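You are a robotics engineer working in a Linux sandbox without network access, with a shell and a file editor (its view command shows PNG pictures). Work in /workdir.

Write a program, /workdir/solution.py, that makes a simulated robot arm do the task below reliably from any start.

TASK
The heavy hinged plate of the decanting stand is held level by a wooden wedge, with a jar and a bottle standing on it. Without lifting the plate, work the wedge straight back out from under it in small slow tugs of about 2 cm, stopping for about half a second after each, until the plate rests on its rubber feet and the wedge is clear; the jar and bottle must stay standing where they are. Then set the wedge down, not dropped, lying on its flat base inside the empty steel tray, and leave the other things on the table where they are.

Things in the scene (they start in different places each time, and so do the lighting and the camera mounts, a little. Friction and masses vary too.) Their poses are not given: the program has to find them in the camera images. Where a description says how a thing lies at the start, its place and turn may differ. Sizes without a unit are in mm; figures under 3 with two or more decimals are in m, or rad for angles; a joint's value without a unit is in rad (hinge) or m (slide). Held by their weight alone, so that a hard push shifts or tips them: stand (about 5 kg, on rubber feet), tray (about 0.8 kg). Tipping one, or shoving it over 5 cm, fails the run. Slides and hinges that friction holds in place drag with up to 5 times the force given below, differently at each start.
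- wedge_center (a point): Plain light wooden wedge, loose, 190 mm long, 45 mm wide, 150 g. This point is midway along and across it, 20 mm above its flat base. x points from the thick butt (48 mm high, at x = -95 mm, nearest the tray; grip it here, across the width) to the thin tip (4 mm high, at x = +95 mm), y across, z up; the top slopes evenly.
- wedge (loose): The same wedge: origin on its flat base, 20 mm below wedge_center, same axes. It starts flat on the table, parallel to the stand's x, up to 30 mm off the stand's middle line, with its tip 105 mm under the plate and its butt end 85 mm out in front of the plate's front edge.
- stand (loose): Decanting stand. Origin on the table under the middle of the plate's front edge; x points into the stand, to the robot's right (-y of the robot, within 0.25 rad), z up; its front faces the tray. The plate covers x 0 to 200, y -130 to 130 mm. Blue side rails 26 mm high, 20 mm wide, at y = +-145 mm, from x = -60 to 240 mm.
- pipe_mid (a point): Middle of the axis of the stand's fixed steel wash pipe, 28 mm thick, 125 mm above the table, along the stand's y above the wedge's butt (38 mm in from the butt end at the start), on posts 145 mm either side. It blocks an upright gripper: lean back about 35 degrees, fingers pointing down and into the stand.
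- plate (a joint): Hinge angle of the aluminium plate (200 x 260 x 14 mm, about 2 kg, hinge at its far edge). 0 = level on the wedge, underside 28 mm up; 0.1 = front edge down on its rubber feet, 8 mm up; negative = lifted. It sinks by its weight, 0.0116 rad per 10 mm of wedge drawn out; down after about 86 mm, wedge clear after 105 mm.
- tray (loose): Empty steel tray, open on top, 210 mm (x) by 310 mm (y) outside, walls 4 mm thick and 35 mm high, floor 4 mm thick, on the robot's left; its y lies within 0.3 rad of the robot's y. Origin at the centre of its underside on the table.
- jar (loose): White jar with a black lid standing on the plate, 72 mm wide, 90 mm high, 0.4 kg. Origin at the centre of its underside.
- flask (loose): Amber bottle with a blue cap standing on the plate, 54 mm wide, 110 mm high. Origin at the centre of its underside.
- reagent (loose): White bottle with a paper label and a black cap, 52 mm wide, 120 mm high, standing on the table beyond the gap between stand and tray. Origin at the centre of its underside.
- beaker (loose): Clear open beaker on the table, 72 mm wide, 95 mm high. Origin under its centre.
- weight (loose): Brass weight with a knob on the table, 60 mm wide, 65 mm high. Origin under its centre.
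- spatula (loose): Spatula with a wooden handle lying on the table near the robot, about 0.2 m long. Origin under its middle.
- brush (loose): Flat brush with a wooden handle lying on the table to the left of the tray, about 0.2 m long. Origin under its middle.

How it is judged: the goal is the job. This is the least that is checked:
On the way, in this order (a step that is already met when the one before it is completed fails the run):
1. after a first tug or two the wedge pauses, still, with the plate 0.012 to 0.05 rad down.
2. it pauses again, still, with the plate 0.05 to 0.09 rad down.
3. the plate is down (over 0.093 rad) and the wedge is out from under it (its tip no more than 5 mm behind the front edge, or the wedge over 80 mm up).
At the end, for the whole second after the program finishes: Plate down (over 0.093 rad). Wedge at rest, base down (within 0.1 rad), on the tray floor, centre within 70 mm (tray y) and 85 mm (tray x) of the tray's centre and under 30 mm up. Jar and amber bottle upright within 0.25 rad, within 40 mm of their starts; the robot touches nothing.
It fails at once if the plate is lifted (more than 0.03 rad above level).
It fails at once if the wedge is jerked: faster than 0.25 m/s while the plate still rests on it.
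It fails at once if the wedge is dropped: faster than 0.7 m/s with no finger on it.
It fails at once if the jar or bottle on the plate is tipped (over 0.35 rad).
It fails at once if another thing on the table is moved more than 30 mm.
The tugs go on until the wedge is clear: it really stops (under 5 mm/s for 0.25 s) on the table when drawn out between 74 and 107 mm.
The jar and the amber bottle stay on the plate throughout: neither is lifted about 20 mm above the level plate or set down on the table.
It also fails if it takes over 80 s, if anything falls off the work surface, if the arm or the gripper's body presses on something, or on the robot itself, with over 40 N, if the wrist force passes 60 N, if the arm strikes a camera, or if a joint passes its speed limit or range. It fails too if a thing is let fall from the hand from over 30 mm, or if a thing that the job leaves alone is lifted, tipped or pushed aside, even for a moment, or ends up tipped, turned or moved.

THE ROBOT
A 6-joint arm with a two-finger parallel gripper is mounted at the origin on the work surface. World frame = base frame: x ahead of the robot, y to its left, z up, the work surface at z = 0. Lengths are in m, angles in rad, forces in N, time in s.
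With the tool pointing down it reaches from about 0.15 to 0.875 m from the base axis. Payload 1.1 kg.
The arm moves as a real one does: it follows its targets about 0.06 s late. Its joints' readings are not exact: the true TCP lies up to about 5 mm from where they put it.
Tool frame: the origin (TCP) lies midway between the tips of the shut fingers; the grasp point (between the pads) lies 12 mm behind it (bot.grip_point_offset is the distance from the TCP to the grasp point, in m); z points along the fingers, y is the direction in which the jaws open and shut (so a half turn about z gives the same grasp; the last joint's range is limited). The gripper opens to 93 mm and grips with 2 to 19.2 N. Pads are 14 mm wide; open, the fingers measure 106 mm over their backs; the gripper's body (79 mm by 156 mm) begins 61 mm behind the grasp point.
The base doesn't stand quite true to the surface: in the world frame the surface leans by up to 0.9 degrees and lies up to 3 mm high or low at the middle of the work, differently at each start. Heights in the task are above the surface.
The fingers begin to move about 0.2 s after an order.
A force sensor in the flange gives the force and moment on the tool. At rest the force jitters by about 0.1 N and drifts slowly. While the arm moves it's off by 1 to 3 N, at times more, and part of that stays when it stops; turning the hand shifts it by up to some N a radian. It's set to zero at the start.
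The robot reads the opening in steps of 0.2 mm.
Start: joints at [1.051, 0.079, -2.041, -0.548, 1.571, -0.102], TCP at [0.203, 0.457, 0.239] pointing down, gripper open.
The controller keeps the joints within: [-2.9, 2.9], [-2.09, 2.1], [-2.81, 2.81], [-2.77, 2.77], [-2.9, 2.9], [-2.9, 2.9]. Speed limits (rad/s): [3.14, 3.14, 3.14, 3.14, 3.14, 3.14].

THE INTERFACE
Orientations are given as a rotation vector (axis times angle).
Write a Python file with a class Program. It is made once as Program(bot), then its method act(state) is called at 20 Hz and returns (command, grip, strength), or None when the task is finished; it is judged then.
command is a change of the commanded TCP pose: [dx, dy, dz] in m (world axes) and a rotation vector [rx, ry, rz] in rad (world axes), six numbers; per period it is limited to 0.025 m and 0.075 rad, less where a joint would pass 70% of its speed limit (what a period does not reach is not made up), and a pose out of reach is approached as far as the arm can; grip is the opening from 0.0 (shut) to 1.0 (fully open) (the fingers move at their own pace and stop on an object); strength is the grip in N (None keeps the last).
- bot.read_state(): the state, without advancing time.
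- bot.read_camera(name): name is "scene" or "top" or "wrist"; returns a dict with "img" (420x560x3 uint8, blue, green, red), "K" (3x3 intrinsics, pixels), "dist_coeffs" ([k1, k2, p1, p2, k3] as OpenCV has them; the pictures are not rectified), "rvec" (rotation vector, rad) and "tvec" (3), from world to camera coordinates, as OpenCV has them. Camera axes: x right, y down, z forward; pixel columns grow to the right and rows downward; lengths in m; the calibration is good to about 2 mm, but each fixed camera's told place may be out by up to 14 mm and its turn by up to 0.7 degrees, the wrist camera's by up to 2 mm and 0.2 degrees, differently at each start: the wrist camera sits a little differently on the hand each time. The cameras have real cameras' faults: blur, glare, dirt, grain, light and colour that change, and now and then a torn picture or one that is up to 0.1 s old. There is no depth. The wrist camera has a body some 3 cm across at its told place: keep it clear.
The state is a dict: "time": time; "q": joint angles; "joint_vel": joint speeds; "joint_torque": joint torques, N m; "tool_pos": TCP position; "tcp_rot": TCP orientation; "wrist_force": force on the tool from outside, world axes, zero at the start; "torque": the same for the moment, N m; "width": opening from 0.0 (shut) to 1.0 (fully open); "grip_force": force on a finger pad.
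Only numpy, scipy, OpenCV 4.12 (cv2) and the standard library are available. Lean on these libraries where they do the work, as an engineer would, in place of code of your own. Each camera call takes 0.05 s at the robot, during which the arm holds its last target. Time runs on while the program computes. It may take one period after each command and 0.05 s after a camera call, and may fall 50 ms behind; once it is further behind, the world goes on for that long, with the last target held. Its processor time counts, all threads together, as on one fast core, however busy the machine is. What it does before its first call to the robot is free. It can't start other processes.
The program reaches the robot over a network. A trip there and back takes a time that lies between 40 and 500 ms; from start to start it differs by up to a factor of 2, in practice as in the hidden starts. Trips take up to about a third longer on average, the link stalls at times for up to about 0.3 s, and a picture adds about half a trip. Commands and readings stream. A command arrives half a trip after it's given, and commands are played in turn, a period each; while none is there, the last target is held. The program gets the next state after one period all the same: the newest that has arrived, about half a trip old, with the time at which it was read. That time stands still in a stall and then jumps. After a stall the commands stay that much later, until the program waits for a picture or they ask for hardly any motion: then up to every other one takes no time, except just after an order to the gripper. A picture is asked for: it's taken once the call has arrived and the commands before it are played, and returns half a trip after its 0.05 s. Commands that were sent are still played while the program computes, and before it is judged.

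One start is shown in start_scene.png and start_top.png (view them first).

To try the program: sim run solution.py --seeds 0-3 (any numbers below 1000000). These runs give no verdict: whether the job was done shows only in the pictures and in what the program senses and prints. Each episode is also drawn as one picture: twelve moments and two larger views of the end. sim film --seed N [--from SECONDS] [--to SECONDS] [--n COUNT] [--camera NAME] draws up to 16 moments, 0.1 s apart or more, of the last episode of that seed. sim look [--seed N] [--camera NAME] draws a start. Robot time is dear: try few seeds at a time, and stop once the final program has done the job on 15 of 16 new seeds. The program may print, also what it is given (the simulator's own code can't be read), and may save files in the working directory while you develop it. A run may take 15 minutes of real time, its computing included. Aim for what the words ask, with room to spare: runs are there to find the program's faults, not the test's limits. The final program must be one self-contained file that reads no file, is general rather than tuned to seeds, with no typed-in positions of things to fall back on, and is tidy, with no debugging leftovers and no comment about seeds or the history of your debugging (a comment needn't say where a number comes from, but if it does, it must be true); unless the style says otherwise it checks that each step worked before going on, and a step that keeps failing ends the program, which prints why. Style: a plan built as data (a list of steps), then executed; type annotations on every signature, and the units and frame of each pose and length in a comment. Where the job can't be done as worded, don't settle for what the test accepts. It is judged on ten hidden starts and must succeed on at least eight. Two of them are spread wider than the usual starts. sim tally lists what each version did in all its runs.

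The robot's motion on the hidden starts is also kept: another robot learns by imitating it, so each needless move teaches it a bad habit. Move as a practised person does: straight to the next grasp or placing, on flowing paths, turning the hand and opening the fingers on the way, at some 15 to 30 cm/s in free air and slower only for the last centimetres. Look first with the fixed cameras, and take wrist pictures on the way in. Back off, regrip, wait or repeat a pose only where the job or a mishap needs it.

View /workdir/start_scene.png

View /workdir/start_top.png

```bash
cd /workdir; ls -la; sim --help; sim run --help; sim look --help; sim film --help; nproc; python3 -V
```

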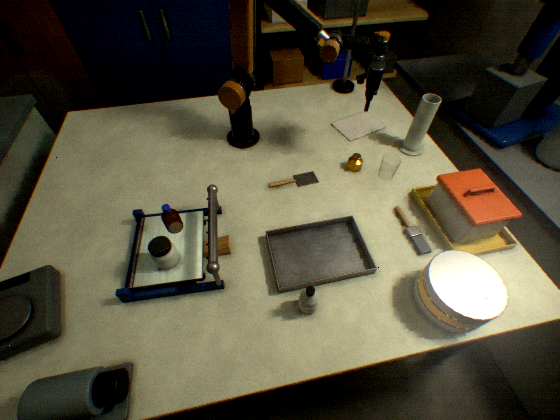

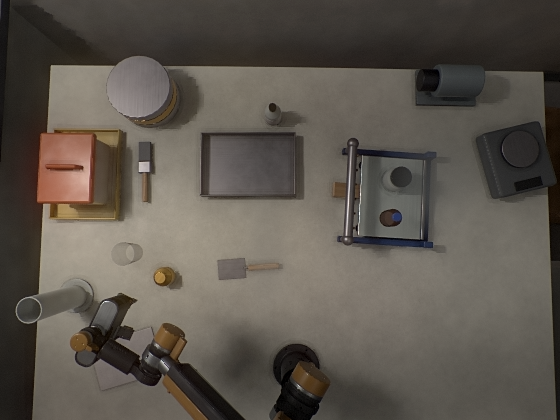

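```text
total 644
drwxr-xr-x  3 agent agent   4096 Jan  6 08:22 .
drwxr-xr-x 23 root  root    4096 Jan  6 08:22 ..
drwxr-xr-x  2 agent agent   4096 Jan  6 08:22 pics
-rw-r--r--  1 agent agent 379560 Jan  1  1970 start_scene.png
-rw-r--r--  1 agent agent 265867 Jan  1  1970 start_top.png
usage: sim [-h] {run,look,film,tally} ...

positional arguments:
  {run,look,film,tally}

options:
  -h, --help            show this help message and exit
usage: sim run [-h] [--seeds SEEDS] [--film] program

positional arguments:
  program

options:
  -h, --help     show this help message and exit
  --seeds SEEDS
  --film
usage: sim look [-h] [--seed SEED] [--camera CAMERA]

options:
  -h, --help       show this help message and exit
  --seed SEED
  --camera CAMERA
usage: sim film [-h] [--seed SEED] [--from START] [--to STOP] [--n N]
                [--camera CAMERA]

options:
  -h, --help       show this help message and exit
  --seed SEED
  --from START
  --to STOP
  --n N
  --camera CAMERA
4
Python 3.13.15
```

```bash
cd /workdir; mkdir -p dev data; cat > dev/grab.py <<'E'
import numpy as np, pickle, time, os, glob
class Program:
    def __init__(s,bot):
        s.bot=bot
        print([a for a in dir(bot) if not a.startswith('_')], bot.grip_point_offset)
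        st=bot.read_state(); print(st)
        d={'state':st}
        for n in ['scene','top','wrist']:
            d[n]=[bot.read_camera(n) for _ in range(2)]
            c=d[n][0]; print(n,{k:v for k,v in c.items() if k!='img'}, bot.read_state()['time'])
        k=len(glob.glob('/workdir/data/start_*.pkl'))
        pickle.dump(d,open(f'/workdir/data/start_{k}_{os.getpid()}.pkl','wb'))
    def act(s,st): return None
E
sim run dev/grab.py --seeds 0; ls data pics; sim look --seed 1; sim look --seed 1 --camera wrist; sim tally
```

```text
seed 0: ran (2.87 s)
  peaks (forces smoothed over 0.04 s; joint_speed as a share of its limit): {'wrist_N': 0.02, 'joint_speed': 0.0}
  printed:
    ['MotionError', 'grip_point_offset', 'read_camera', 'read_state'] 0.0115
    {'time': 0.0, 'q': array([ 1.05070044,  0.07925578, -2.04169916, -0.54762646,  1.57080535,
           -0.10230313]), 'joint_vel': array([ 2.02061389e-03, -9.91329670e-04, -3.79741050e-03, -1.03800447e-03,
           -2.97508930e-03, -8.98894908e-06]), 'joint_torque': array([-1.77282221e-02, -9.95713820e+00,  8.50133993e+00, -1.66802254e+00,
           -6.84610124e-03,  4.46704847e-03]), 'tool_pos': array([0.20253753, 0.45644838, 0.23757279]), 'tcp_rot': array([ 2.63286729,  1.71183776, -0.0035438 ]), 'wrist_force': array([0., 0., 0.]), 'torque': array([-8.03643893e-05, -1.13075263e-03,  6.84004027e-04]), 'grip_force': 0.0, 'width': 0.9994630584192441}
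    scene {'K': array([[288.98333333,   0.        , 279.5       ],
           [  0.        , 288.98333333, 209.5       ],
           [  0.        ,   0.        ,   1.        ]]), 'dist_coeffs': array([-0.0033,  0.0014,  0.    ,  0.    ,  0.    ]), 'rvec': array([ 1.96351011,  1.65113817, -0.5516968 ]), 'tvec': array([-0.14097798, -0.32194634,  1.35117342])} 0.4417
    top {'K': array([[378.09916667,   0.        , 283.57166667],
           [  0.        , 377.62083333, 209.75083333],
           [  0.        ,   0.        ,   1.        ]]), 'dist_coeffs': array([-0.0562 ,  0.06441,  0.0006 ,  0.00081, -0.02084]), 'rvec': array([ 2.15620676, -2.1851962 ,  0.09426998]), 'tvec': array([0.04261341, 0.53160396, 1.19527869])} 0.975
    wrist {'K': array([[268.68333333,   0.        , 279.5       ],
           [  0.        , 283.03333333, 209.5       ],
           [  0.        ,   0.        ,   1.        ]]), 'dist_coeffs': array([0.0112, 0.0008, 0.    , 0.    , 0.    ]), 'rvec': array([-2.80861485,  0.59602387,  0.08199794]), 'tvec': array([-0.01116853,  0.4456772 ,  0.52025165])} 1.4917
1 run
data:
start_0_861.pkl

pics:
picture: /workdir/pics/look_1.png
picture: /workdir/pics/look_2.png
version 1, dev/grab.py: 1 runs, on seeds 0; peak wrist force 0 N, highest fall 0 mm, largest shift of a thing to be left alone 0 mm
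The program as it stands hasn't run.
```

View /workdir/pics/look_1.png

View /workdir/pics/look_2.png

```bash
cd /workdir; cat > dev/v.py <<'E'
import pickle,cv2,numpy as np,glob
from scipy.spatial.transform import Rotation as R
d=pickle.load(open(glob.glob('data/start_0*')[0],'rb'))
st=d['state'];Rt=R.from_rotvec(st['tcp_rot']).as_matrix()
print(Rt)
for n in ['scene','top','wrist']:
    c=d[n][0];Rc=R.from_rotvec(c['rvec']).as_matrix();p=-Rc.T@c['tvec'];print(n,p,Rc)
print('in tool',Rt.T@(p-st['tool_pos']),Rt.T@Rc.T)
a=cv2.resize(d['top'][0]['img'][100:280,180:460],None,fx=4,fy=4,interpolation=cv2.INTER_CUBIC)
b=cv2.resize(d['scene'][0]['img'][160:340,110:390],None,fx=4,fy=4,interpolation=cv2.INTER_CUBIC)
cv2.imwrite('pics/z.png',np.vstack([a,b]))
E
python3 dev/v.py
```

View /workdir/pics/z.png

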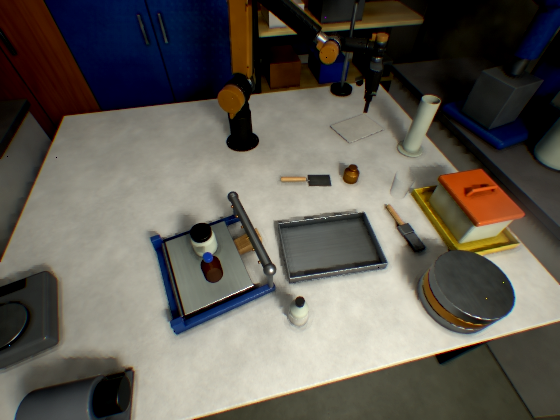

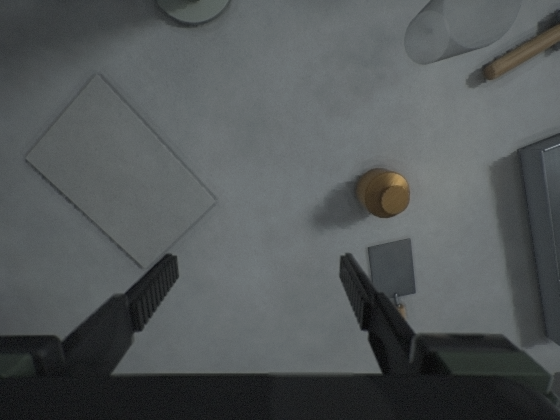

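```text
[[ 4.05742472e-01  9.13986566e-01 -1.26622365e-03]
 [ 9.13983975e-01 -4.05744360e-01 -2.19284787e-03]
 [-2.51799659e-03 -2.67576611e-04 -9.99996794e-01]]
scene [ 1.09269252 -0.06889298  0.8662971 ] [[ 0.17739485  0.98398885  0.01723414]
 [ 0.77598229 -0.12908156 -0.61740541]
 [-0.60529542  0.12289792 -0.78645632]]
top [0.4186779  0.02861589 1.23975794] [[-0.0130332  -0.99989131 -0.0068916 ]
 [-0.99558296  0.01361729 -0.09289317]
 [ 0.09297692  0.00565046 -0.99565223]]
wrist [0.24166082 0.51666864 0.37956323] [[ 9.13834054e-01 -4.06087649e-01  3.77797327e-04]
 [-3.90899238e-01 -8.79402190e-01  2.71752781e-01]
 [-1.10023212e-01 -2.48484626e-01 -9.62367021e-01]]
in tool [ 0.0705568   0.01128614 -0.14217158] [[-3.77266527e-04 -9.63048205e-01 -2.69328820e-01]
 [ 9.99999721e-01 -5.36888314e-04  5.19004631e-04]
 [-6.44425974e-04 -2.69328549e-01  9.63048139e-01]]
```

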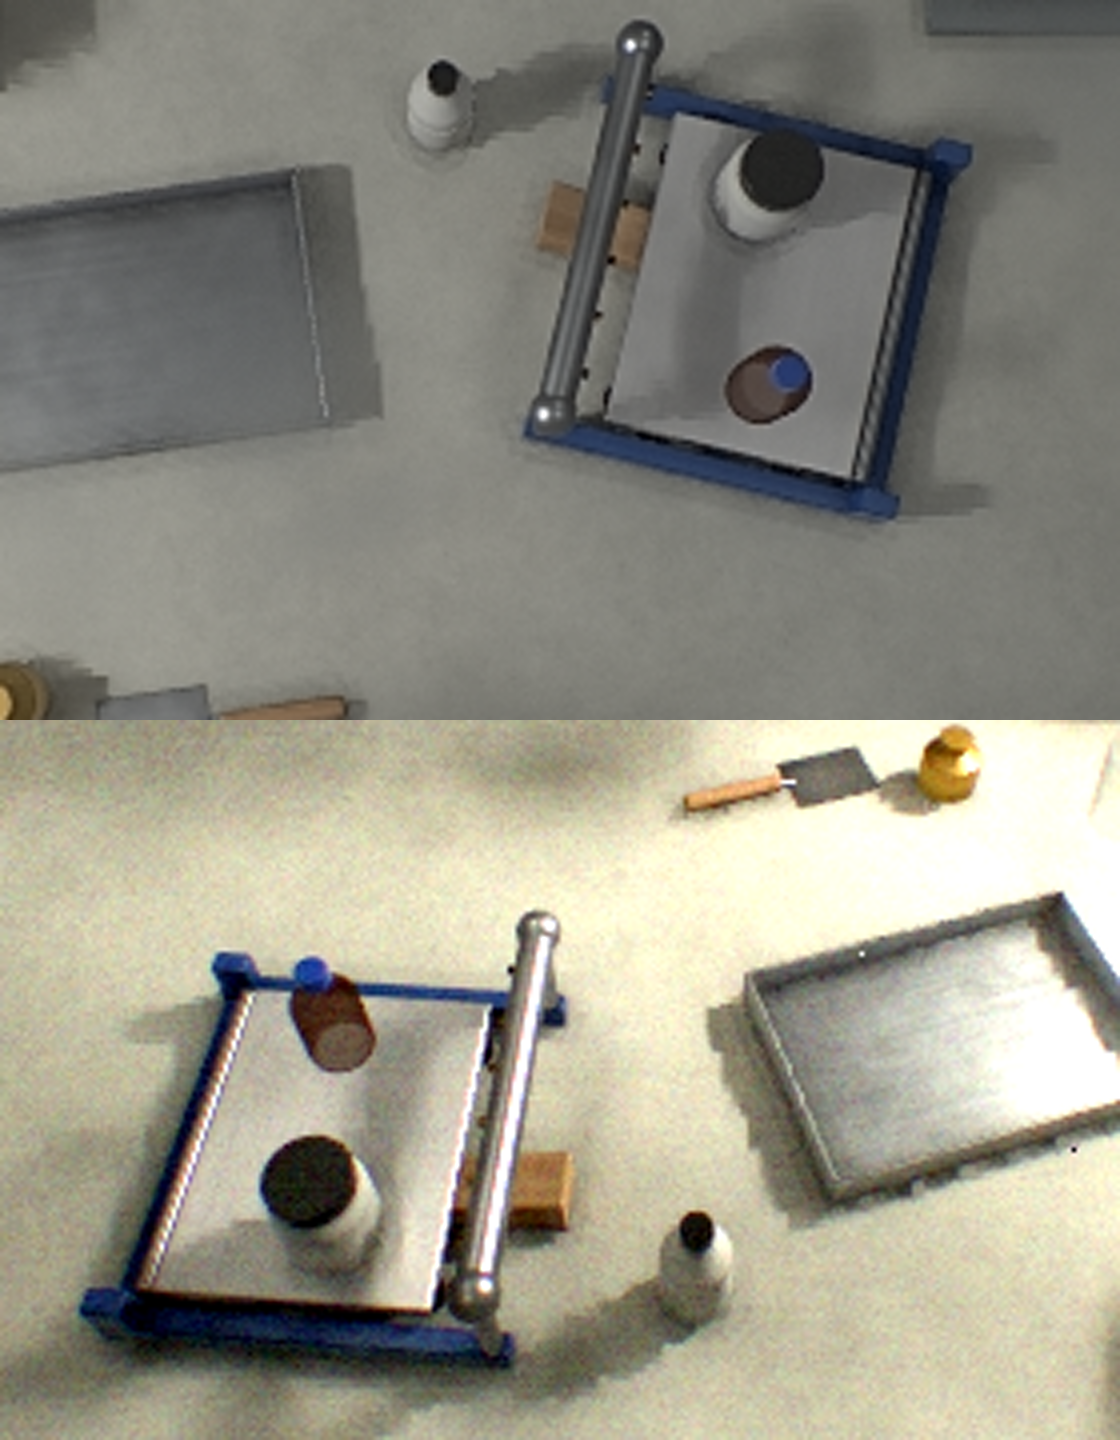

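```bash
cd /workdir; mkdir -p looks; time (for s in $(seq 0 23); do for c in top scene; do f=$(sim look --seed $s --camera $c | awk '{print $2}'); mv $f looks/${c}_$s.png; done; done)
python3 - <<'E'
import cv2,numpy as np
for c,sl in (('top',np.s_[60:300,130:490]),('scene',np.s_[140:380,80:440])):
    ims=[cv2.imread(f'looks/{c}_{s}.png')[sl] for s in range(24)]
    cv2.imwrite(f'pics/m_{c}.png',np.vstack([np.hstack(ims[i*4:i*4+4]) for i in range(6)]))
E
```

View /workdir/pics/m_top.png

View /workdir/pics/m_scene.png

```text

real	0m56.327s
user	0m1.457s
sys	0m0.373s
```

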